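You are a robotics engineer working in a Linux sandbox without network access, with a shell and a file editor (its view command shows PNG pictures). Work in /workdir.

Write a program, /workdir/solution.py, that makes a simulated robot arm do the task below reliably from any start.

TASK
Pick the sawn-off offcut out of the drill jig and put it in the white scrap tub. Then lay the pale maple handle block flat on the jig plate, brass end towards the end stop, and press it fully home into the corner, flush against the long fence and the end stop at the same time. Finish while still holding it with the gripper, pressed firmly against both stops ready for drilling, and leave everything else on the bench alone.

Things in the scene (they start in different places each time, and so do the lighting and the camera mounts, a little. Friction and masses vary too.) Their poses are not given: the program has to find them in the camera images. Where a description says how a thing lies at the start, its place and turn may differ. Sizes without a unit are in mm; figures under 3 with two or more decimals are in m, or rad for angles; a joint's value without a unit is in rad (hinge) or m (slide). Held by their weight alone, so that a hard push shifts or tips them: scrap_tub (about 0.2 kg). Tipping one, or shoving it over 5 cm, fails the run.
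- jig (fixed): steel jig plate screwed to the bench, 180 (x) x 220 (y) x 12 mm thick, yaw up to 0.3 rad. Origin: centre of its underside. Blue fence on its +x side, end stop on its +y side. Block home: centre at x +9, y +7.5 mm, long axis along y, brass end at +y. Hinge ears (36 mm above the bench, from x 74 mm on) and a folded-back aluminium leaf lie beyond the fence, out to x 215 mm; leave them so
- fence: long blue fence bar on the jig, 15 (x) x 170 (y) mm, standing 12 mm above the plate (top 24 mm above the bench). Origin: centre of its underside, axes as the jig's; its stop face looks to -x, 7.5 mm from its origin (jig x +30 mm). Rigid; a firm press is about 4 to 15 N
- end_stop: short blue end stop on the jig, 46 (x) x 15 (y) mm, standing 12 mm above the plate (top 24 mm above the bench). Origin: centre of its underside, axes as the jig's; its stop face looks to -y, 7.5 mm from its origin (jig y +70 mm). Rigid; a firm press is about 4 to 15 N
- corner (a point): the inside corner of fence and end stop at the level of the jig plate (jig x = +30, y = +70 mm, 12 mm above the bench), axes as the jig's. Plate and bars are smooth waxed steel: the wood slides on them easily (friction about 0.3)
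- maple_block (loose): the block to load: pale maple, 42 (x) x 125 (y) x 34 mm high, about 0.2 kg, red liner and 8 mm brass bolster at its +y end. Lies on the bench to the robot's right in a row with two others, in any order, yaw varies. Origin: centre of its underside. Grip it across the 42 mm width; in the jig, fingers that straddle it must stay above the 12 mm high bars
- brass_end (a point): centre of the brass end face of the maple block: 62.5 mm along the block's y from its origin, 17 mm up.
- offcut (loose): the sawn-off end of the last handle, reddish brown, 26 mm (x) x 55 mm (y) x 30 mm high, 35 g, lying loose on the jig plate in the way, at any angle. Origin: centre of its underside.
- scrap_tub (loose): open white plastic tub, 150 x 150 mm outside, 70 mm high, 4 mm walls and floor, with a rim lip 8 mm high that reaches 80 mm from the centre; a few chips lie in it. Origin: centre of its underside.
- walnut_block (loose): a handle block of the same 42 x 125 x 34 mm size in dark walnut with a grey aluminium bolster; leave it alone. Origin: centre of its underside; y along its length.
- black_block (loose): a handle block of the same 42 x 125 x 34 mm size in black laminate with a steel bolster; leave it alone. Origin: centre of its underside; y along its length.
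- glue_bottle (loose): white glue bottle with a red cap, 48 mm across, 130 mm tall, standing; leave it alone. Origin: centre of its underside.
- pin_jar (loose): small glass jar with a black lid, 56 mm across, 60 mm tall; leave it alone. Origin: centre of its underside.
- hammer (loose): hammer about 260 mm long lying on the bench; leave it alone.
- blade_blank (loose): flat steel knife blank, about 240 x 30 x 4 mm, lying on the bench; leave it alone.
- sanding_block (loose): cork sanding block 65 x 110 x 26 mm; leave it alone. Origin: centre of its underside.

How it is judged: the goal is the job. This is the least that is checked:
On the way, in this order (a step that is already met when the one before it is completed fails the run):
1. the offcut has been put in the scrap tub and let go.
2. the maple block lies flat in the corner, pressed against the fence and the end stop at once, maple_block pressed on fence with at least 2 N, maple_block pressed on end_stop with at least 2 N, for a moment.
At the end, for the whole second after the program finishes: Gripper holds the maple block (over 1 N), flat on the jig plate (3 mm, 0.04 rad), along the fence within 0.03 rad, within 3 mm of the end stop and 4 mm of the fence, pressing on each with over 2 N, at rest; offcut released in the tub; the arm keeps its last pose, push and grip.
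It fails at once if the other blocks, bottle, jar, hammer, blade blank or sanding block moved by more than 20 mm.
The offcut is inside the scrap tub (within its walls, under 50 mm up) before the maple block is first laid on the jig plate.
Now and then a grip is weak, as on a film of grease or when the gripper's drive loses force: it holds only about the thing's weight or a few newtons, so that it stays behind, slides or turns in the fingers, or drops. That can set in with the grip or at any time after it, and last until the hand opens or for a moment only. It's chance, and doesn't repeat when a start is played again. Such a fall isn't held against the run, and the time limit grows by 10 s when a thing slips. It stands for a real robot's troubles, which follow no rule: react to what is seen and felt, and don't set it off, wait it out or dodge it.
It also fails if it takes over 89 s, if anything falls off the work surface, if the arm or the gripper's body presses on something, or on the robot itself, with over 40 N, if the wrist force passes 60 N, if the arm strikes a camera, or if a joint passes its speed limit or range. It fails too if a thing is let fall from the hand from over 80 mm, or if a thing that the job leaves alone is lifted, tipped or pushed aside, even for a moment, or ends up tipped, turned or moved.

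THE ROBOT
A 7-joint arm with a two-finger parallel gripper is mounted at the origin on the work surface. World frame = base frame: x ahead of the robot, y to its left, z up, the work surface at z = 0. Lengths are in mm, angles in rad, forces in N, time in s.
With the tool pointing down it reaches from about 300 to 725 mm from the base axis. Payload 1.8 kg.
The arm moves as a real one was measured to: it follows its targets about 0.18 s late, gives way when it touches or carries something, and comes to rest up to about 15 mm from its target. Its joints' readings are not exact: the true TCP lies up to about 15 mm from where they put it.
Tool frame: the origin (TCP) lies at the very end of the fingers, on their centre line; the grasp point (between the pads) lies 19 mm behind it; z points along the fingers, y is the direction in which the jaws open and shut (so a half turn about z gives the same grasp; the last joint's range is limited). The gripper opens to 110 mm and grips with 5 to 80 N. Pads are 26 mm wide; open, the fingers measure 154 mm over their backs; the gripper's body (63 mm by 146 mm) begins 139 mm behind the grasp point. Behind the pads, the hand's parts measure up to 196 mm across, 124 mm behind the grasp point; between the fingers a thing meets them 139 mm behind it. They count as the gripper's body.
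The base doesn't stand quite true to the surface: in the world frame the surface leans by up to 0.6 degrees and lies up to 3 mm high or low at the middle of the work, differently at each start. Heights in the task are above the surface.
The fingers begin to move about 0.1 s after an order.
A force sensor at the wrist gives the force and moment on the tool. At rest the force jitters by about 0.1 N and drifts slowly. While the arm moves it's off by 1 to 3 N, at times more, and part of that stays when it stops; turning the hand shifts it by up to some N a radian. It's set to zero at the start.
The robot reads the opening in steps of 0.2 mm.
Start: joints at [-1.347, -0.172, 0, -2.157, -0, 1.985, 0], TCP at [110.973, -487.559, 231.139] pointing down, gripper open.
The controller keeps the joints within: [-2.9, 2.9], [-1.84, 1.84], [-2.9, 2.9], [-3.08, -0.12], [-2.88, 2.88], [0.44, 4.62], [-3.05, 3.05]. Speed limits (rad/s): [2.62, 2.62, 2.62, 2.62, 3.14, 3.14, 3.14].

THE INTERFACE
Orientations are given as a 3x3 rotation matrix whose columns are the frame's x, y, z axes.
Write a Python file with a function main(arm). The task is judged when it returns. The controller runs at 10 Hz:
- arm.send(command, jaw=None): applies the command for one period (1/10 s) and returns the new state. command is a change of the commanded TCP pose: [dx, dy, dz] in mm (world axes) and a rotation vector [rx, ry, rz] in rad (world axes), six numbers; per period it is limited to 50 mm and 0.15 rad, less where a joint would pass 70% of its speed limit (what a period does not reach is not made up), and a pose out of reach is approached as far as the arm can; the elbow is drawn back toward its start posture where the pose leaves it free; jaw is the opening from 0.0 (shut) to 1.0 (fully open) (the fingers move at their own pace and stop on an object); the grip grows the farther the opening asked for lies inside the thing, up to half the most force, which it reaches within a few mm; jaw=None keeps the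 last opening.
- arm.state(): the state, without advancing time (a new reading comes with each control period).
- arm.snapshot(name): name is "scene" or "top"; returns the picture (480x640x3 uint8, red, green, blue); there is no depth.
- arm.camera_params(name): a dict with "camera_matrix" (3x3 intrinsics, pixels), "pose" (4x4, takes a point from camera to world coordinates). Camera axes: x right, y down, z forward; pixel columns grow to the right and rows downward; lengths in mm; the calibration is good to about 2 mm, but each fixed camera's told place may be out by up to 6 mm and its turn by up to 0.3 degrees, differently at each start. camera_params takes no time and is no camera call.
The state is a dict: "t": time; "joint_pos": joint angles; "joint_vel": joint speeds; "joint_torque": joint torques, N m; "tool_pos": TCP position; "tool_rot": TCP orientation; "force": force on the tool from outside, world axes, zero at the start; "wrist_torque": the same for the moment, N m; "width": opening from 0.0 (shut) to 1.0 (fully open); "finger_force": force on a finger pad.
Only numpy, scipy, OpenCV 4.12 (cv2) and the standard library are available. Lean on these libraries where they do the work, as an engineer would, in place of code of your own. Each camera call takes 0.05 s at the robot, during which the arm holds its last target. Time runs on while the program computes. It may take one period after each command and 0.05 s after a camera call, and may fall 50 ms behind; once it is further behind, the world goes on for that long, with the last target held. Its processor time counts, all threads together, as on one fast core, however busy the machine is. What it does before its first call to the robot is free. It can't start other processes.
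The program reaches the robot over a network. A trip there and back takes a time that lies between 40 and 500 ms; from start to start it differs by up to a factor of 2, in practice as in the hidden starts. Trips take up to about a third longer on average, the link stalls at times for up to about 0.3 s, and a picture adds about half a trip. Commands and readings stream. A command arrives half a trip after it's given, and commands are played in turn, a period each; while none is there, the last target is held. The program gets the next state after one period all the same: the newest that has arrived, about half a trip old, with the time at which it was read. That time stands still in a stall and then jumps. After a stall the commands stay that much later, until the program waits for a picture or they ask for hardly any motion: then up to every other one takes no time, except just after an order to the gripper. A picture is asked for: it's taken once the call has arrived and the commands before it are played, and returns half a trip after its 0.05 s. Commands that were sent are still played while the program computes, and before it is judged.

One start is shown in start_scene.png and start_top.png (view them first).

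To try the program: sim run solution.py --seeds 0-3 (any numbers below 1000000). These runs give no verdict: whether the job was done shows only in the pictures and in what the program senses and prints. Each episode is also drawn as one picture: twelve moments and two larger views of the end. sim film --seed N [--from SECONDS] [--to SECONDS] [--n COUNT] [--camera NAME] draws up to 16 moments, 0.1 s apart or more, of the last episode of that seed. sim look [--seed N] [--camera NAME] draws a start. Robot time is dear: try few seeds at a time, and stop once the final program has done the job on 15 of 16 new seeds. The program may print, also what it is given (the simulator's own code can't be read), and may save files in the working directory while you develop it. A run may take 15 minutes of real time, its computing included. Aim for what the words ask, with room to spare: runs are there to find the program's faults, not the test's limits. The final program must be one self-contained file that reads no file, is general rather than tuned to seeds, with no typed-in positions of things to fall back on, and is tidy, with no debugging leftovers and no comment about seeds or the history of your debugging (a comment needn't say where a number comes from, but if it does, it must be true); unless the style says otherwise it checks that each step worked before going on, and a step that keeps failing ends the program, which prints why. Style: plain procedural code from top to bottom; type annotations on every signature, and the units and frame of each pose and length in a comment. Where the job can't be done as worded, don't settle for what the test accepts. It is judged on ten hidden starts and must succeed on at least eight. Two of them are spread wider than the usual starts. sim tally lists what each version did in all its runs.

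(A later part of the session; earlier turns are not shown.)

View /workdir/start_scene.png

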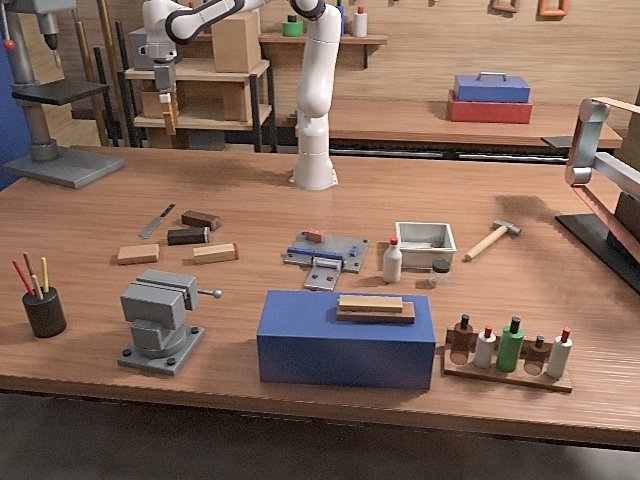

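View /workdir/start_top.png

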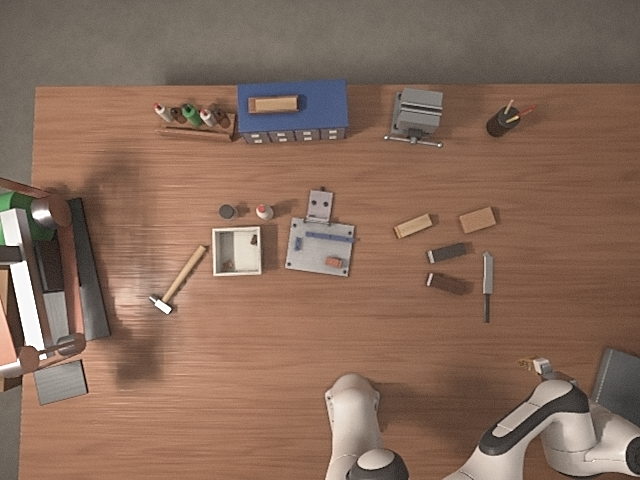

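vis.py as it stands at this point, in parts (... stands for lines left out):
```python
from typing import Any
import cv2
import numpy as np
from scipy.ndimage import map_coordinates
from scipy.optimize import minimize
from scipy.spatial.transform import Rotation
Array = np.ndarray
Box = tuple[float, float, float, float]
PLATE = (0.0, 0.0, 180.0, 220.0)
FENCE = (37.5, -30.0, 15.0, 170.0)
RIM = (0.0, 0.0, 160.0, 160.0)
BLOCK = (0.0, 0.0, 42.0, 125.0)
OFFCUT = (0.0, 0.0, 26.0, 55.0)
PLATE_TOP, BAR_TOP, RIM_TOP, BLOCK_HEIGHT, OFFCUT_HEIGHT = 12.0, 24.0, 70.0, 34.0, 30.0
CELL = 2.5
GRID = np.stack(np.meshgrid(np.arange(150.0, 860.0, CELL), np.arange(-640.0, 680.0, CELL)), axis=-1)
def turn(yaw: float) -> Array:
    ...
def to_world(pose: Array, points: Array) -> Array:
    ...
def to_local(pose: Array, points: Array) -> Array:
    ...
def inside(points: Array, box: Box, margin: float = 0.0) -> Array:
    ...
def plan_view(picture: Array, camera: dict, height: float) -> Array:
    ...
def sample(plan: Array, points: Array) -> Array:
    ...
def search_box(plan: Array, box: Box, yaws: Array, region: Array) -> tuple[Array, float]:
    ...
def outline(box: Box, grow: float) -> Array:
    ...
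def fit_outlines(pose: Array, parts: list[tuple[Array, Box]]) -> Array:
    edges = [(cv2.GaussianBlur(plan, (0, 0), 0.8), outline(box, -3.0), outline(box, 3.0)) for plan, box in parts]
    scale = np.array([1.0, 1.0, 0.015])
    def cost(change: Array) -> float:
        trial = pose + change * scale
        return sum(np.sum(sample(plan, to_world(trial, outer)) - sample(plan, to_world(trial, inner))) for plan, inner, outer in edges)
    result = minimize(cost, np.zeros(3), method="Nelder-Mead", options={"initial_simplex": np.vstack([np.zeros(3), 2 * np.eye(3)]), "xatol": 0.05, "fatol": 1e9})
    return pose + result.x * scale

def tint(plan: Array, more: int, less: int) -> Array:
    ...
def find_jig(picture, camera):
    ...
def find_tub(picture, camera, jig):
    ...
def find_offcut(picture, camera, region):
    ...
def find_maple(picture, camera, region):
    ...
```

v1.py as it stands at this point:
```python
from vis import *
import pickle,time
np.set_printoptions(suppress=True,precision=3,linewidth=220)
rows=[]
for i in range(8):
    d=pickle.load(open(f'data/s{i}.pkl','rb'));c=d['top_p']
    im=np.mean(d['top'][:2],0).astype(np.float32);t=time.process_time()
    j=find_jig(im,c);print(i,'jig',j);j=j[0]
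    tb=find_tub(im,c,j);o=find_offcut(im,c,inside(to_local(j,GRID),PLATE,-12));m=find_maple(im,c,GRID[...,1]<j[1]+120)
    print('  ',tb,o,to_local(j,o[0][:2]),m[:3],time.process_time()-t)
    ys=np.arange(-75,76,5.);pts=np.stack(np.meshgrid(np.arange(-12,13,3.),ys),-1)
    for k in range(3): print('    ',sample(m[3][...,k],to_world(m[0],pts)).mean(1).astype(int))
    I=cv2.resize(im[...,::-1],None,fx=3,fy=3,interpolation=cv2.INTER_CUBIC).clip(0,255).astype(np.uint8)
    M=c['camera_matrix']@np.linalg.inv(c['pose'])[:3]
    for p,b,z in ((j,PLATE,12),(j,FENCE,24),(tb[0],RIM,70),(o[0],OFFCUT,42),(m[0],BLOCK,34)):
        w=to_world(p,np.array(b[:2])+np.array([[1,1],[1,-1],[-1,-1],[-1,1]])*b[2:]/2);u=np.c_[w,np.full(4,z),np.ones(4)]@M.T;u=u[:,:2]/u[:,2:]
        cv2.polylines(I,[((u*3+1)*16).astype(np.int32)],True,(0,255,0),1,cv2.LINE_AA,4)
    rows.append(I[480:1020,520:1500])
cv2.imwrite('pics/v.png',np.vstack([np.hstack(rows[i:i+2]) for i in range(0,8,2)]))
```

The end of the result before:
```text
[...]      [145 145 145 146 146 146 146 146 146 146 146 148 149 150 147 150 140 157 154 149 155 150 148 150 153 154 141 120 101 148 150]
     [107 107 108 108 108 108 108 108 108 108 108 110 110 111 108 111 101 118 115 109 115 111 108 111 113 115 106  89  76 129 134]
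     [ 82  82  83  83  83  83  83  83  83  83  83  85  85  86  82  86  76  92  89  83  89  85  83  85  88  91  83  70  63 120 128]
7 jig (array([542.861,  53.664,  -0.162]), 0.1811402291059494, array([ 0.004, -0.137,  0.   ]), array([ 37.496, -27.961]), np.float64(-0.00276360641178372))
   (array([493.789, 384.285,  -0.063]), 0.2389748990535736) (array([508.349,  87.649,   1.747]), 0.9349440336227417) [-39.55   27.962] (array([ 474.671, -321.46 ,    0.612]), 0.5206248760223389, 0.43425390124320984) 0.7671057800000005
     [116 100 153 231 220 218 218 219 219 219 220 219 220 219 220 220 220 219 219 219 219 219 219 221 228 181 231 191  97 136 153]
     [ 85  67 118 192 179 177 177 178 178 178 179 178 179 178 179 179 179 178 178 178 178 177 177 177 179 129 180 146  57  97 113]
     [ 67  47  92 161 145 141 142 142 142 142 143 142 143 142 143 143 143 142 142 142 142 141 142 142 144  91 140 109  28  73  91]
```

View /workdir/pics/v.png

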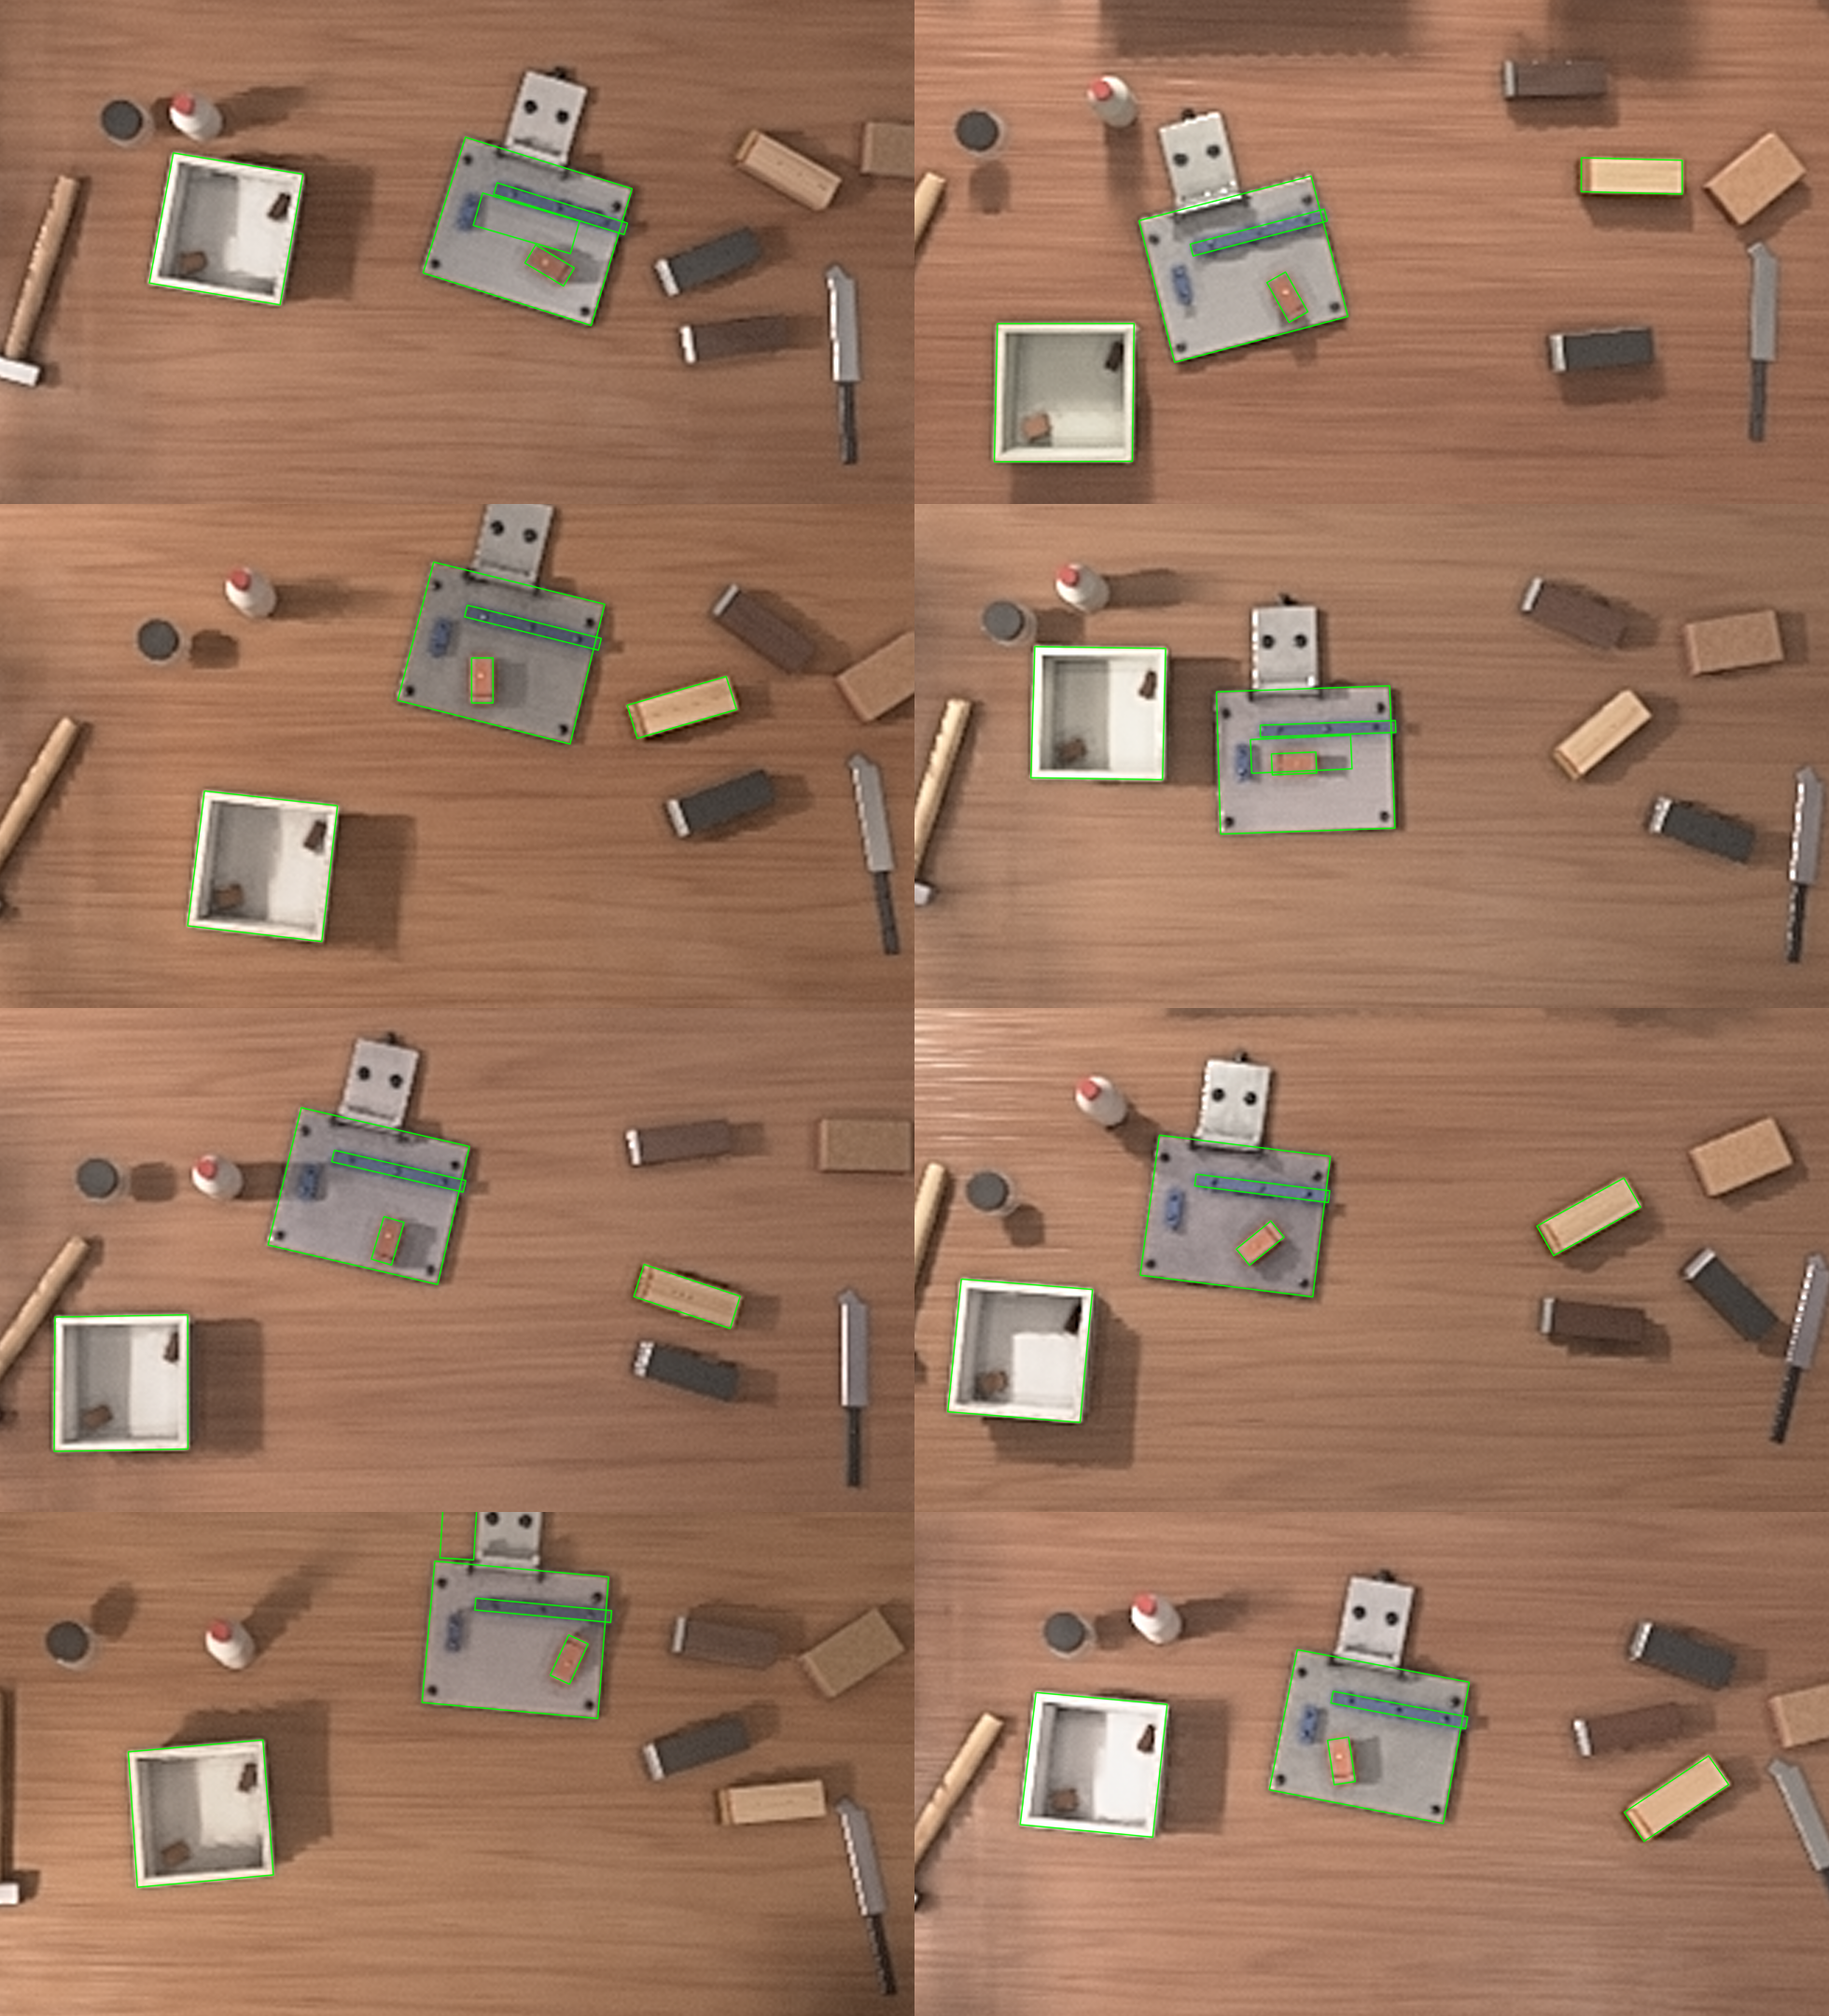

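```bash
cd /workdir; cat > solution.py <<'E'
"""Clear the offcut from the drill jig, then press the maple block into the jig's corner.

The top camera gives places and turns in plan; heights and the corner itself are found by touch.

Units: mm, rad, N, s; moments in N mm. "World" is the robot's base frame. A "pose" is the array
(x mm, y mm, yaw rad) of a thing's origin in the world. A "point" is (x, y, z) mm of the TCP in the
world. The hand always points down; at hand yaw 0 its jaws open along world x.
"""
from dataclasses import dataclass, field
from typing import Any

import cv2
import numpy as np
from scipy.ndimage import map_coordinates
from scipy.optimize import minimize
from scipy.spatial.transform import Rotation

Array = np.ndarray
Box = tuple[float, float, float, float]  # centre x, centre y, size x, size y: mm, a thing's own frame

# Outlines in plan: mm, each in its thing's own frame (the fence and the jig's parts in the jig's).
PLATE: Box = (0.0, 0.0, 180.0, 220.0)
FENCE: Box = (37.5, -27.0, 15.0, 170.0)
WHOLE_JIG: Box = (62.5, 0.0, 305.0, 220.0)
TUB: Box = (0.0, 0.0, 160.0, 160.0)
BLOCK: Box = (0.0, 0.0, 42.0, 125.0)
OFFCUT: Box = (0.0, 0.0, 26.0, 55.0)
HOME = np.array([9.0, 7.5])  # mm, jig frame: the block's centre when it is in the corner

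# Heights of the things, mm.
PLATE_HEIGHT, BAR_HEIGHT, TUB_HEIGHT, BLOCK_HEIGHT, OFFCUT_HEIGHT = 12.0, 12.0, 70.0, 34.0, 30.0
GRIP_HEIGHT = 16.0  # mm, fingertips above a held thing's underside: clear of the bars
HIGH = 185.0  # mm, world z of the TCP at which a held offcut clears the glue bottle

# Plan views are resampled onto this grid of world (x, y) in mm.
CELL = 2.5
GRID = np.stack(np.meshgrid(np.arange(150.0, 850.0, CELL), np.arange(-620.0, 680.0, CELL)), axis=-1)
RED, GREEN, BLUE = 0, 1, 2

# The arm.
POINTING_DOWN = np.array([[0.0, -1.0, 0.0], [-1.0, 0.0, 0.0], [0.0, 0.0, -1.0]])  # tool in world, yaw 0
FULL_OPENING = 110.0  # mm
REACH = (260.0, 790.0)  # mm from the base axis: where a thing to be picked is looked for
LAG = 4  # control periods from a command to its effect in the readings
STIFFNESS = 1.3  # N per mm that the target lies beyond a contact
TOUCH_FORCE = 4.0  # N, counts as contact
PRESS_FORCE = 9.0  # N, on each stop
SEAT_FORCE = 5.0  # N, down on the plate
ATTEMPTS = 4


class StepFailed(Exception):
    """A step did not work; the message says why."""


@dataclass
class Robot:
    """The robot's interface and what has been commanded through it."""
    arm: Any
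    point: Array  # commanded TCP position: mm, world
    rotation: Array  # commanded TCP orientation: 3x3, world
    sent: list[Array] = field(default_factory=list)  # every command so far: mm and rad, world
    states: list[dict] = field(default_factory=list)  # every reading so far


# ---------------------------------------------------------------- geometry

def turn(yaw: float) -> Array:
    """3x3 rotation by yaw (rad) about z."""
    return Rotation.from_euler("z", yaw).as_matrix()


def to_world(pose: Array, places: Array) -> Array:
    """(x, y) in mm from the frame of the thing at pose into the world."""
    return np.asarray(places) @ turn(pose[2])[:2, :2].T + pose[:2]


def to_local(pose: Array, places: Array) -> Array:
    """(x, y) in mm from the world into the frame of the thing at pose."""
    return (np.asarray(places) - pose[:2]) @ turn(pose[2])[:2, :2]


def inside(places: Array, box: Box, margin: float = 0.0) -> Array:
    """Which (x, y) lie in the box grown by margin; all mm, in the box's frame."""
    return np.all(np.abs(places - box[:2]) <= np.array(box[2:]) / 2 + margin, axis=-1)


def wrap(angle: float, centre: float, period: float) -> float:
    """The equivalent of angle that lies nearest to centre; all rad."""
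    return centre + (angle - centre + period / 2) % period - period / 2


# ---------------------------------------------------------------- seeing

def take_picture(arm: Any) -> Array:
    """The mean of two top pictures, to lower the noise."""
    return np.mean([arm.snapshot("top") for _ in range(2)], axis=0).astype(np.float32)


def plan_view(picture: Array, camera: dict, height: float) -> Array:
    """The picture resampled onto GRID, true to scale at the given world z (mm)."""
    x0, y0 = GRID[0, 0]
    cell_to_world = np.array([[CELL, 0, x0], [0, CELL, y0], [0, 0, height], [0, 0, 1]])
    homography = camera["camera_matrix"] @ np.linalg.inv(camera["pose"])[:3] @ cell_to_world
    return cv2.warpPerspective(picture, homography, GRID.shape[1::-1],
                               flags=cv2.INTER_CUBIC | cv2.WARP_INVERSE_MAP, borderMode=cv2.BORDER_REPLICATE)


def sample(plan: Array, places: Array) -> Array:
    """Values of a one-channel plan view at world (x, y) in mm."""
    cells = (places - GRID[0, 0]) / CELL
    return map_coordinates(plan, [cells[..., 1], cells[..., 0]], order=1, mode="nearest")


def greyness(plan: Array) -> Array:
    """Colour scale that shadows hardly change: the bench is 0, grey and white about 0.5, blue more."""
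    tint = (plan[..., BLUE] - plan[..., RED]) / (cv2.GaussianBlur(plan.mean(axis=2), (0, 0), 1.0) + 20)
    return tint - np.median(tint)


def relative(channel: Array) -> Array:
    """A channel of a plan view as a multiple of the bench's value."""
    return channel / np.median(channel)


def search_box(plan: Array, box: Box, yaws: Array, region: Array, least: float, name: str) -> Array:
    """Rough pose at which the box is most above the plan's values along all four of its sides.

    The box's centre must lie in region (a mask on GRID), and its weakest side's contrast reach least.
    """
    band = 11.0  # mm, width of the strip along each side
    coarse = cv2.blur(plan, (3, 3))[::2, ::2].copy()
    mask = region[::2, ::2].astype(np.uint8)
    half = int((np.hypot(*box[2:]) / 2 + band) / (2 * CELL)) + 1
    ticks = np.arange(-half, half + 1) * 2 * CELL
    offsets = np.stack(np.meshgrid(ticks, ticks), axis=-1)  # mm, world axes
    size_x, size_y = box[2:]
    parts = [(0.0, 0.0, size_x, size_y)]
    parts += [(side * (size_x + band) / 2, 0.0, band, size_y) for side in (-1, 1)]
    parts += [(0.0, side * (size_y + band) / 2, size_x, band) for side in (-1, 1)]
    best, best_contrast = None, least
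    for yaw in yaws:
        local = to_local(np.array([0.0, 0.0, yaw]), offsets)
        kernels = [inside(local, part).astype(np.float32) for part in parts]
        body, *sides = [cv2.filter2D(coarse, -1, kernel / kernel.sum()) for kernel in kernels]
        _, contrast, _, (column, row) = cv2.minMaxLoc(body - np.max(sides, axis=0), mask)
        if contrast > best_contrast:
            centre = np.r_[GRID[2 * row, 2 * column], yaw]
            best, best_contrast = np.r_[to_world(centre, -np.array(box[:2])), yaw], contrast
    print("DBG", name, round(best_contrast, 3))
    if best is None:
        raise StepFailed(f"the {name} is not to be seen")
    return best


def outline(box: Box, grow: float) -> Array:
    """(x, y) along the box's four sides, grow outside them; mm, in the box's frame."""
    half_x, half_y = box[2] / 2, box[3] / 2
    xs, ys = (np.linspace(3 - half, half - 3, int(half)) for half in (half_x, half_y))
    sides = [np.c_[xs, np.full_like(xs, side * (half_y + grow))] for side in (-1, 1)]
    sides += [np.c_[np.full_like(ys, side * (half_x + grow)), ys] for side in (-1, 1)]
    return np.vstack(sides) + box[:2]


def fit_outlines(pose: Array, parts: list[tuple[Array, Box]]) -> Array:
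    """Refine a pose so that each box's outline lies on the falling edge in its plan view."""
    edges = [(cv2.GaussianBlur(plan, (0, 0), 0.8), outline(box, -3.0), outline(box, 3.0)) for plan, box in parts]
    scale = np.array([2.0, 2.0, 0.03])  # mm, mm, rad: the search's first steps

    def cost(change: Array) -> float:
        trial = pose + change * scale
        return sum(np.sum(sample(plan, to_world(trial, outer)) - sample(plan, to_world(trial, inner)))
                   for plan, inner, outer in edges)

    options = {"initial_simplex": np.vstack([np.zeros(3), np.eye(3)]), "xatol": 0.03, "fatol": np.inf}
    return pose + scale * minimize(cost, np.zeros(3), method="Nelder-Mead", options=options).x


def within_reach() -> Array:
    """Mask on GRID of the places the hand can get to."""
    radius = np.linalg.norm(GRID, axis=-1)
    return (radius > REACH[0]) & (radius < REACH[1])


def find_jig(picture: Array, camera: dict) -> Array:
    """The jig's pose, from its blue fence and the edges of its grey plate."""
    blue = np.maximum(greyness(plan_view(picture, camera, PLATE_HEIGHT + BAR_HEIGHT)), 0.45)
    grey = np.minimum(greyness(plan_view(picture, camera, PLATE_HEIGHT)), 0.5)
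    pose = search_box(blue, FENCE, np.arange(-0.6, 0.61, 0.06), within_reach(), 0.03, "jig")
    return fit_outlines(pose, [(grey, PLATE), (blue, FENCE)])


def find_tub(picture: Array, camera: dict, jig: Array) -> Array:
    """The tub's pose, from its white rim."""
    plan = plan_view(picture, camera, TUB_HEIGHT)
    region = within_reach() & ~inside(to_local(jig, GRID), WHOLE_JIG, 50.0)
    pose = search_box(greyness(plan), TUB, np.arange(-0.8, 0.8, 0.13), region, 0.08, "tub")
    return fit_outlines(pose, [(relative(plan[..., BLUE]), TUB)])


def find_offcut(picture: Array, first_picture: Array, camera: dict, jig: Array) -> Array:
    """The offcut's pose: on the jig plate, or wherever it has got redder since the first picture."""
    plans = [plan_view(each, camera, PLATE_HEIGHT + OFFCUT_HEIGHT) for each in (picture, first_picture)]
    red, first_red = (relative(plan[..., RED] - plan[..., GREEN]) for plan in plans)
    redder = cv2.GaussianBlur(red - first_red, (0, 0), 2.0) > 0.2
    region = inside(to_local(jig, GRID), PLATE, -10.0) | redder
    pose = search_box(red, OFFCUT, np.arange(0, np.pi, 0.2), region, 0.15, "offcut")
    return fit_outlines(pose, [(red, OFFCUT)])


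def find_maple(picture: Array, camera: dict) -> Array:
    """The maple block's pose, its +y towards the brass end."""
    plan = plan_view(picture, camera, BLOCK_HEIGHT)
    bright, yellow = relative(plan[..., GREEN]), relative(plan[..., GREEN] - plan[..., BLUE])
    pale_wood = np.minimum(bright, yellow)
    pose = search_box(pale_wood, BLOCK, np.arange(0, np.pi, 0.1), within_reach(), 0.08, "maple block")
    pose = fit_outlines(pose, [(yellow, BLOCK), (pale_wood, BLOCK)])
    # The red liner is a dark line about 10 mm inside the brass end.
    strip = np.stack(np.meshgrid(np.arange(-14.0, 15.0, 2.0), np.arange(44.0, 57.0, 2.0)), axis=-1)  # mm, block frame
    ahead, behind = (sample(bright, to_world(pose, side * strip)).mean(axis=1).min() for side in (1, -1))
    print("DBG ends", round(ahead, 2), round(behind, 2))
    pose[2] = wrap(pose[2] + (np.pi if behind < ahead else 0.0), 0.0, 2 * np.pi)
    return pose


# ---------------------------------------------------------------- moving

def send(robot: Robot, command: Array, opening: float | None = None) -> dict:
    """Send one period's change of the target (mm and rad, world) and opening (mm); return the reading."""
    robot.point = robot.point + command[:3]
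    robot.rotation = Rotation.from_rotvec(command[3:]).as_matrix() @ robot.rotation
    robot.sent.append(command)
    robot.states.append(robot.arm.send(command, None if opening is None else opening / FULL_OPENING))
    return robot.states[-1]


def pause(robot: Robot, periods: int, opening: float | None = None) -> None:
    """Hold the target, with the jaws going to opening (mm) if given."""
    for _ in range(periods):
        send(robot, np.zeros(6), opening)


def reading(robot: Robot, key: str, periods: int = 1) -> Array:
    """The mean of the latest readings of one quantity."""
    return np.mean([state[key] for state in robot.states[-periods:]], axis=0)


def jaw_gap(robot: Robot) -> float:
    """The opening in mm."""
    return float(reading(robot, "width")) * FULL_OPENING


def hand_yaw(rotation: Array) -> float:
    """Hand yaw (rad, world) of a tool orientation, in the range the last joint can serve."""
    return wrap(np.arctan2(-rotation[1, 1], -rotation[0, 1]), np.pi / 2, 2 * np.pi)


def rotation_error(rotation: Array, yaw: float) -> Array:
    """Rotation vector (rad, world) from a tool orientation to pointing down at the hand yaw (rad)."""
    return Rotation.from_matrix(turn(yaw) @ POINTING_DOWN @ rotation.T).as_rotvec()


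def travel(robot: Robot, point: Array, yaw: float, opening: float | None = None, speed: float = 330.0) -> None:
    """Sweep the target smoothly round the base to point (mm, world) and hand yaw (rad); speed in mm/s."""
    start = np.array([np.hypot(*robot.point[:2]), np.arctan2(robot.point[1], robot.point[0]),
                      robot.point[2], hand_yaw(robot.rotation)])
    end = np.array([np.hypot(*point[:2]), np.arctan2(point[1], point[0]), point[2], yaw])
    change = end - start  # radius mm, azimuth rad, z mm, hand yaw rad
    length = np.linalg.norm([change[0], change[1] * max(start[0], end[0]), change[2]])
    periods = int(max(3 + 10 * length / speed, abs(change[3]) / 0.085, abs(change[3] - change[1]) / 0.11)) + 1
    for share in (1 - np.cos(np.pi * np.arange(1, periods + 1) / periods)) / 2:
        radius, azimuth, z, yaw_now = start + share * change
        move = np.array([radius * np.cos(azimuth), radius * np.sin(azimuth), z]) - robot.point
        send(robot, np.r_[move, rotation_error(robot.rotation, yaw_now)], opening)


def rise(robot: Robot, z: float, opening: float | None = None, speed: float = 200.0) -> None:
    """Move straight up to world z (mm) at speed (mm/s)."""
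    travel(robot, np.r_[robot.point[:2], z], hand_yaw(robot.rotation), opening, speed)


def steer(robot: Robot, error: Array, yaw: float, step: float = 2.5) -> None:
    """One period of feedback on a position error (mm, world) and the hand yaw (rad); step in mm.

    Joint friction leaves the arm short of its target, so the target is moved until the readings are
    right. Commands that cannot show in the readings yet are taken off the error.
    """
    if robot.states[-1]["t"] == robot.states[-2]["t"]:
        pause(robot, 1)
        return
    left = np.r_[error, rotation_error(reading(robot, "tool_rot"), yaw)] - np.sum(robot.sent[-LAG:], axis=0)
    limit = np.array([step, step, step, 0.01, 0.01, 0.01])
    send(robot, np.clip(0.6 * left, -limit, limit))


def settle(robot: Robot, point: Array, yaw: float, tolerance: float = 2.0) -> None:
    """After a travel, bring the TCP's reading to point (mm, world) and hand yaw (rad); tolerance in mm."""
    pause(robot, LAG)
    for _ in range(20):
        error = point - reading(robot, "tool_pos")
        if np.abs(error[:2]).max() < tolerance and abs(error[2]) < 3 * tolerance:
            return
        steer(robot, error, yaw)
    if np.linalg.norm(error) > 12.0:
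        raise StepFailed(f"the arm cannot get to {point.round()}")


def descend(robot: Robot, point: Array, yaw: float, step: float = 2.2) -> bool:
    """Lower the TCP to point (mm, world) at hand yaw (rad), step mm a period; True if it touches first."""
    free = reading(robot, "force", 3)[2]
    for _ in range(80):
        error = point - reading(robot, "tool_pos")
        if reading(robot, "force")[2] - free > TOUCH_FORCE:
            return True
        if error[2] > -0.8:
            return False
        steer(robot, error, yaw, step)
    raise StepFailed(f"the arm cannot get down to {point.round()}")


def feel_height(robot: Robot, place: Array, yaw: float, expected: float, doubt: float) -> float:
    """Touch down with shut fingers at place (mm, world) and back off; return the world z (mm) read.

    The surface must lie within doubt (mm) of the expected world z (mm).
    """
    above = np.r_[place, expected + doubt + 6.0]
    travel(robot, above, yaw, 0.0)
    settle(robot, above, yaw, 3.0)
    if not descend(robot, np.r_[place, expected - doubt - 8.0], yaw):
        raise StepFailed(f"nothing to touch at {place.round()}")
    height = float(reading(robot, "tool_pos")[2])
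    rise(robot, height + 14.0)
    return height


def grip(robot: Robot, least: float, most: float) -> None:
    """Shut the jaws and check that they stop at an opening between least and most (mm)."""
    pause(robot, 6, 0.0)
    for _ in range(10):
        if abs(robot.states[-1]["width"] - robot.states[-3]["width"]) < 0.004:
            break
        pause(robot, 1)
    print("DBG grip", round(jaw_gap(robot), 1), reading(robot, "finger_force"), reading(robot, "force").round(1))
    if not least < jaw_gap(robot) < most:
        raise StepFailed(f"the jaws shut to {jaw_gap(robot):.0f} mm")


def check_held(robot: Robot, least: float) -> None:
    """Fail if the jaws have shut to under least (mm)."""
    if jaw_gap(robot) < least:
        raise StepFailed("it slipped out of the fingers")


def withdraw(robot: Robot, start: Array, yaw: float) -> None:
    """Rise and go back to the start point (mm, world) and hand yaw (rad), out of the camera's way."""
    rise(robot, HIGH, speed=300.0)
    travel(robot, start, yaw, speed=480.0)
    pause(robot, 2)


# ---------------------------------------------------------------- the offcut

def feel_plate(robot: Robot, jig: Array, offcut: Array) -> float:
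    """World z (mm) of the plate's top as the arm reads it, touched well away from the offcut."""
    spots = to_world(jig, np.array([[-30.0, -60.0], [-35.0, 35.0], [-45.0, -15.0], [-10.0, -70.0]]))  # mm, world
    beyond = np.maximum(np.abs(to_local(offcut, spots)) - np.array(OFFCUT[2:]) / 2, 0.0)
    spot = spots[np.argmax(np.linalg.norm(beyond, axis=1))]
    travel(robot, np.r_[spot, 120.0], jig[2], 0.0, 400.0)
    height = feel_height(robot, spot, jig[2], PLATE_HEIGHT, 18.0)
    if abs(height - PLATE_HEIGHT) > 20.0:
        raise StepFailed("the fingers met something other than the jig plate")
    return height


def scrap_offcut(robot: Robot, offcut: Array, jig: Array, tub: Array, plate_z: float) -> None:
    """Pick the offcut up and let it go low in the tub; plate_z is the plate's world z (mm)."""
    bench_z = plate_z - PLATE_HEIGHT
    on_jig = inside(to_local(jig, offcut[:2]), PLATE, 15.0)
    grip_z = plate_z + GRIP_HEIGHT - 1.0 if on_jig else bench_z + 12.0
    yaw = wrap(offcut[2], np.arctan2(offcut[1], offcut[0]) + 0.4, np.pi)
    above = np.r_[offcut[:2], grip_z + 30.0]
    travel(robot, np.r_[offcut[:2], robot.point[2]], yaw, 70.0)
    travel(robot, above, yaw, 70.0)
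    settle(robot, above, yaw, 3.0)
    if descend(robot, np.r_[offcut[:2], grip_z], yaw) and reading(robot, "tool_pos")[2] > grip_z + 7.0:
        raise StepFailed("a finger landed on something beside the offcut")
    grip(robot, 18.0, 62.0)
    rise(robot, HIGH)
    check_held(robot, 15.0)
    yaw = wrap(yaw, np.arctan2(tub[1], tub[0]) + 0.4, 2 * np.pi)
    yaw = max(yaw, np.arctan2(tub[1], tub[0]) - 1.1)
    travel(robot, np.r_[tub[:2], HIGH], yaw)
    check_held(robot, 15.0)
    above = np.r_[tub[:2], bench_z + 65.0]
    travel(robot, above, yaw, speed=200.0)
    pause(robot, LAG)
    descend(robot, np.r_[tub[:2], bench_z + 34.0], yaw, 3.0)
    pause(robot, 5, jaw_gap(robot) + 18.0)


# ---------------------------------------------------------------- the maple block

def straddle_block(robot: Robot, place: Array, yaw: float, top_z: float) -> None:
    """Lower the open fingers either side of the block at place (mm, world), whose top is at world z top_z (mm)."""
    for _ in range(3):
        above = np.r_[place, top_z + 12.0]
        travel(robot, above, yaw, 68.0)
        settle(robot, above, yaw)
        force, moment = reading(robot, "force", 3), reading(robot, "wrist_torque", 3)
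        if not descend(robot, np.r_[place, top_z - BLOCK_HEIGHT + GRIP_HEIGHT], yaw):
            return
        pause(robot, 3)
        lever = contact_lever(robot, force, moment, yaw)
        print("DBG landed", lever)
        rise(robot, top_z + 12.0)
        place = to_world(np.r_[place, yaw], np.array([np.sign(lever[0]) * 11.0, 0.0]))
    raise StepFailed("the fingers do not get down beside the block")


def contact_lever(robot: Robot, free_force: Array, free_moment: Array, yaw: float) -> Array:
    """Where an upward contact force acts: (x, y) in mm from the TCP, axes turned by yaw (rad)."""
    force = (reading(robot, "force", 2) - free_force) @ turn(yaw)
    moment = 1000.0 * (reading(robot, "wrist_torque", 2) - free_moment) @ turn(yaw)
    moment = moment + np.cross([0.0, 0.0, SENSOR_HEIGHT], force)
    return np.array([-moment[1], moment[0]]) / max(force[2], 1.0)


SENSOR_HEIGHT = 330.0


def pick_block(robot: Robot, block: Array, yaw: float, floor_z: float) -> None:
    """Grip the block at hand yaw (rad) and lift it; floor_z is the world z (mm) it should lie on."""
    travel(robot, np.r_[block[:2], 110.0], yaw, 0.0)
    top_z = feel_height(robot, block[:2], yaw, floor_z + BLOCK_HEIGHT, 12.0)
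    straddle_block(robot, block[:2], yaw, top_z)
    grip(robot, 38.0, 47.0)
    print("DBG top", top_z - floor_z, reading(robot, "tool_pos") - np.r_[block[:2], top_z - BLOCK_HEIGHT])
    rise(robot, top_z + GRIP_HEIGHT + 32.0, speed=120.0)
    pause(robot, LAG)
    check_held(robot, 36.0)


def lay_block(robot: Robot, jig: Array, yaw: float, plate_z: float) -> Array:
    """Set the held block down on the plate, clear of both stops; return the force (N, world) felt when it hung free."""
    place = to_world(jig, HOME - [24.0, 28.0])
    travel(robot, np.r_[place, robot.point[2]], yaw, speed=250.0)
    check_held(robot, 36.0)
    above = np.r_[place, plate_z + GRIP_HEIGHT + 24.0]
    travel(robot, above, yaw, speed=150.0)
    settle(robot, above, yaw, 3.0)
    pause(robot, 2)
    free, moment = reading(robot, "force", 3), reading(robot, "wrist_torque", 3)
    touched = descend(robot, np.r_[place, plate_z + 2.0], yaw, 1.8)
    check_held(robot, 36.0)
    print("DBG lay", touched, reading(robot, "tool_pos")[2] - plate_z, contact_lever(robot, free, moment, jig[2]))
    return free


def push(robot: Robot, jig: Array, yaw: float, free: Array, wanted: Array, hold_y: bool) -> None:
    """Slide the held block until the jig pushes back with wanted (N, jig axes)."""
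    axes = turn(jig[2])
    start = reading(robot, "tool_pos")
    good = 0
    for _ in range(70):
        felt = (reading(robot, "force", 2) - free) @ axes
        moved = (reading(robot, "tool_pos") - start) @ axes
        error = (felt - wanted) / STIFFNESS
        if hold_y:
            error[1] = -moved[1]
        good = good + 1 if np.abs(error).max() < 1.5 else 0
        if good >= 6:
            print("DBG push", to_local(jig, reading(robot, "tool_pos")[:2]) - HOME, felt, rotation_error(reading(robot, "tool_rot"), yaw))
            return
        steer(robot, axes @ error, yaw, 1.6)
    raise StepFailed("the push does not settle")


def main(arm: Any) -> None:
    state = arm.state()
    robot = Robot(arm, state["tool_pos"].copy(), state["tool_rot"].copy(), states=[state])
    start, start_yaw = robot.point, hand_yaw(robot.rotation)
    camera = arm.camera_params("top")
    first_picture = take_picture(arm)
    jig = find_jig(first_picture, camera)
    tub = find_tub(first_picture, camera, jig)
    offcut = find_offcut(first_picture, first_picture, camera, jig)
    plate_z = feel_plate(robot, jig, offcut)
    print("DBG", jig, tub, offcut, plate_z)
    rise(robot, plate_z + 55.0)
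    scrap_offcut(robot, offcut, jig, tub, plate_z)
    withdraw(robot, start, start_yaw)
    picture = take_picture(arm)
    offcut = find_offcut(picture, first_picture, camera, jig)
    print("DBG", robot.states[-1]["t"], to_local(tub, offcut[:2]))
    block = find_maple(picture, camera)
    pick_block(robot, block, block[2], plate_z - PLATE_HEIGHT)
    free = lay_block(robot, jig, jig[2], plate_z)
    push(robot, jig, jig[2], free, np.array([-6.0, 0.0, SEAT_FORCE]), True)
    push(robot, jig, jig[2], free, np.array([-PRESS_FORCE, -PRESS_FORCE, SEAT_FORCE]), False)
    pause(robot, 10)
E
cat > v1.py <<'E'
from solution import *
import pickle,time,cv2
np.set_printoptions(suppress=True,precision=3,linewidth=220)
rows=[]
for i in range(8):
    d=pickle.load(open(f'data/s{i}.pkl','rb'));c=d['top_p']
    im=np.mean(d['top'][:2],0).astype(np.float32);t=time.process_time()
    j=find_jig(im,c);tb=find_tub(im,c,j);o=find_offcut(im,im,c,j);m=find_maple(im,c)
    print(i,j,tb,o,m,time.process_time()-t)
    I=cv2.resize(im[...,::-1],None,fx=3,fy=3,interpolation=cv2.INTER_CUBIC).clip(0,255).astype(np.uint8)
    M=c['camera_matrix']@np.linalg.inv(c['pose'])[:3]
    for p,b,z in ((j,PLATE,12),(j,FENCE,24),(tb,TUB,70),(o,OFFCUT,42),(m,BLOCK,34),(m,(0,70,4,4),34)):
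        w=to_world(p,np.array(b[:2])+np.array([[1,1],[1,-1],[-1,-1],[-1,1]])*b[2:]/2);u=np.c_[w,np.full(4,z),np.ones(4)]@M.T;u=u[:,:2]/u[:,2:]
        cv2.polylines(I,[((u*3+1)*16).astype(np.int32)],True,(0,255,0),1,cv2.LINE_AA,4)
    rows.append(I[520:960,580:1500])
cv2.imwrite('pics/v.png',np.vstack([np.hstack(rows[i:i+2]) for i in range(0,8,2)]))
E
python3 v1.py | tr '\n' ' ' | sed 's/DBG jig/\n/g'
cat > dev.py <<'E'
import numpy as np, pickle, time, traceback
np.set_printoptions(suppress=True,precision=3,linewidth=200)
import types,sys
S=types.ModuleType('S'); sys.modules['S']=S; exec(compile(open('/workdir/solution.py').read(),'solution.py','exec'),S.__dict__)
class W:
    def __init__(s,a): s.a=a; s.log=[]; s.pics=[]
    def send(s,c,j=None):
        st=s.a.send(c,j); s.log.append((np.array(c),j,st)); return st
    def state(s): return s.a.state()
    def snapshot(s,n): p=s.a.snapshot(n); s.pics.append(p); return p
    def camera_params(s,n): return s.a.camera_params(n)
def main(arm):
    w=W(arm)
    try: S.main(w)
    except Exception: print(traceback.format_exc()[-500:])
    f='data/r%d.pkl'%int(time.time()*1e6)
    pickle.dump((w.log,w.pics,arm.camera_params('top'),arm.snapshot('top'),arm.snapshot('scene')),open(f,'wb')); print(f)
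E
cat > go.sh <<'E'
sim run ${2:-dev.py} --seeds $1 > log; cat log
python3 - <<'F'
import re,os
for blk in re.split(r'(?m)^(?=seed \d+:)',open('log').read()):
    m=re.search(r'seed (\d+):.*?(data/r\d+.pkl)',blk,re.S)
    if m: os.rename(m[2],'data/run%s.pkl'%m[1])
F
E
```

View /workdir/pics/v.png

```text

 0.175 DBG tub 0.201 DBG offcut 0.526 DBG maple block 0.351 DBG ends 1.31 0.95 0 [530.987 -55.689  -0.293] [526.029 313.736  -0.154] [486.628 -79.66    2.613] [ 611.192 -377.028   -0.516] 0.84921485 
 0.15 DBG tub 0.223 DBG offcut 0.565 DBG maple block 0.558 DBG ends 1.06 1.64 1 [483.143 184.032   0.271] [333.803 386.603   0.015] [448.605 128.647   2.096] [ 603.992 -293.01     0.   ] 0.8340220690000002 
 0.161 DBG tub 0.232 DBG offcut 0.637 DBG maple block 0.46 DBG ends 0.98 1.37 2 [623.996   5.469  -0.251] [362.015 290.727  -0.107] [585.521  30.008   1.57 ] [ 553.22  -213.303    0.285] 0.8406375300000004 
 0.137 DBG tub 0.18 DBG offcut 0.627 DBG maple block 0.576 DBG ends 0.92 1.46 3 [475.951 109.3     0.049] [527.962 360.429   0.001] [470.552 122.479   0.056] [ 512.438 -259.657    0.71 ] 0.8384203399999999 
 0.16 DBG tub 0.157 DBG offcut 0.455 DBG maple block 0.376 DBG ends 1.22 0.96 4 [601.171 134.142  -0.257] [377.809 434.93   -0.011] [541.507 111.202   1.257] [ 462.629 -259.575   -0.334] 0.8313344899999997 
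 0.158 DBG tub 0.19 DBG offcut 0.723 DBG maple block 0.486 DBG ends 1.08 1.48 5 [552.36  195.738  -0.133] [386.28  450.736  -0.085] [515.546 162.793   0.679] [ 547.172 -248.597    0.5  ] 0.8350713599999997 
 0.081 DBG tub 0.174 DBG offcut 0.506 DBG maple block 0.287 DBG ends 0.98 1.33 6 [676.865 -48.2    -0.072] [452.054 327.941   0.108] [ 648.271 -110.958    1.151] [ 478.356 -361.191    0.112] 0.8556800790000008 
 0.166 DBG tub 0.159 DBG offcut 0.719 DBG maple block 0.544 DBG ends 1.04 1.45 7 [542.688  53.447  -0.164] [493.799 384.269  -0.063] [508.346  87.657   1.747] [ 475.732 -322.63     0.614] 0.8295273300000003
```

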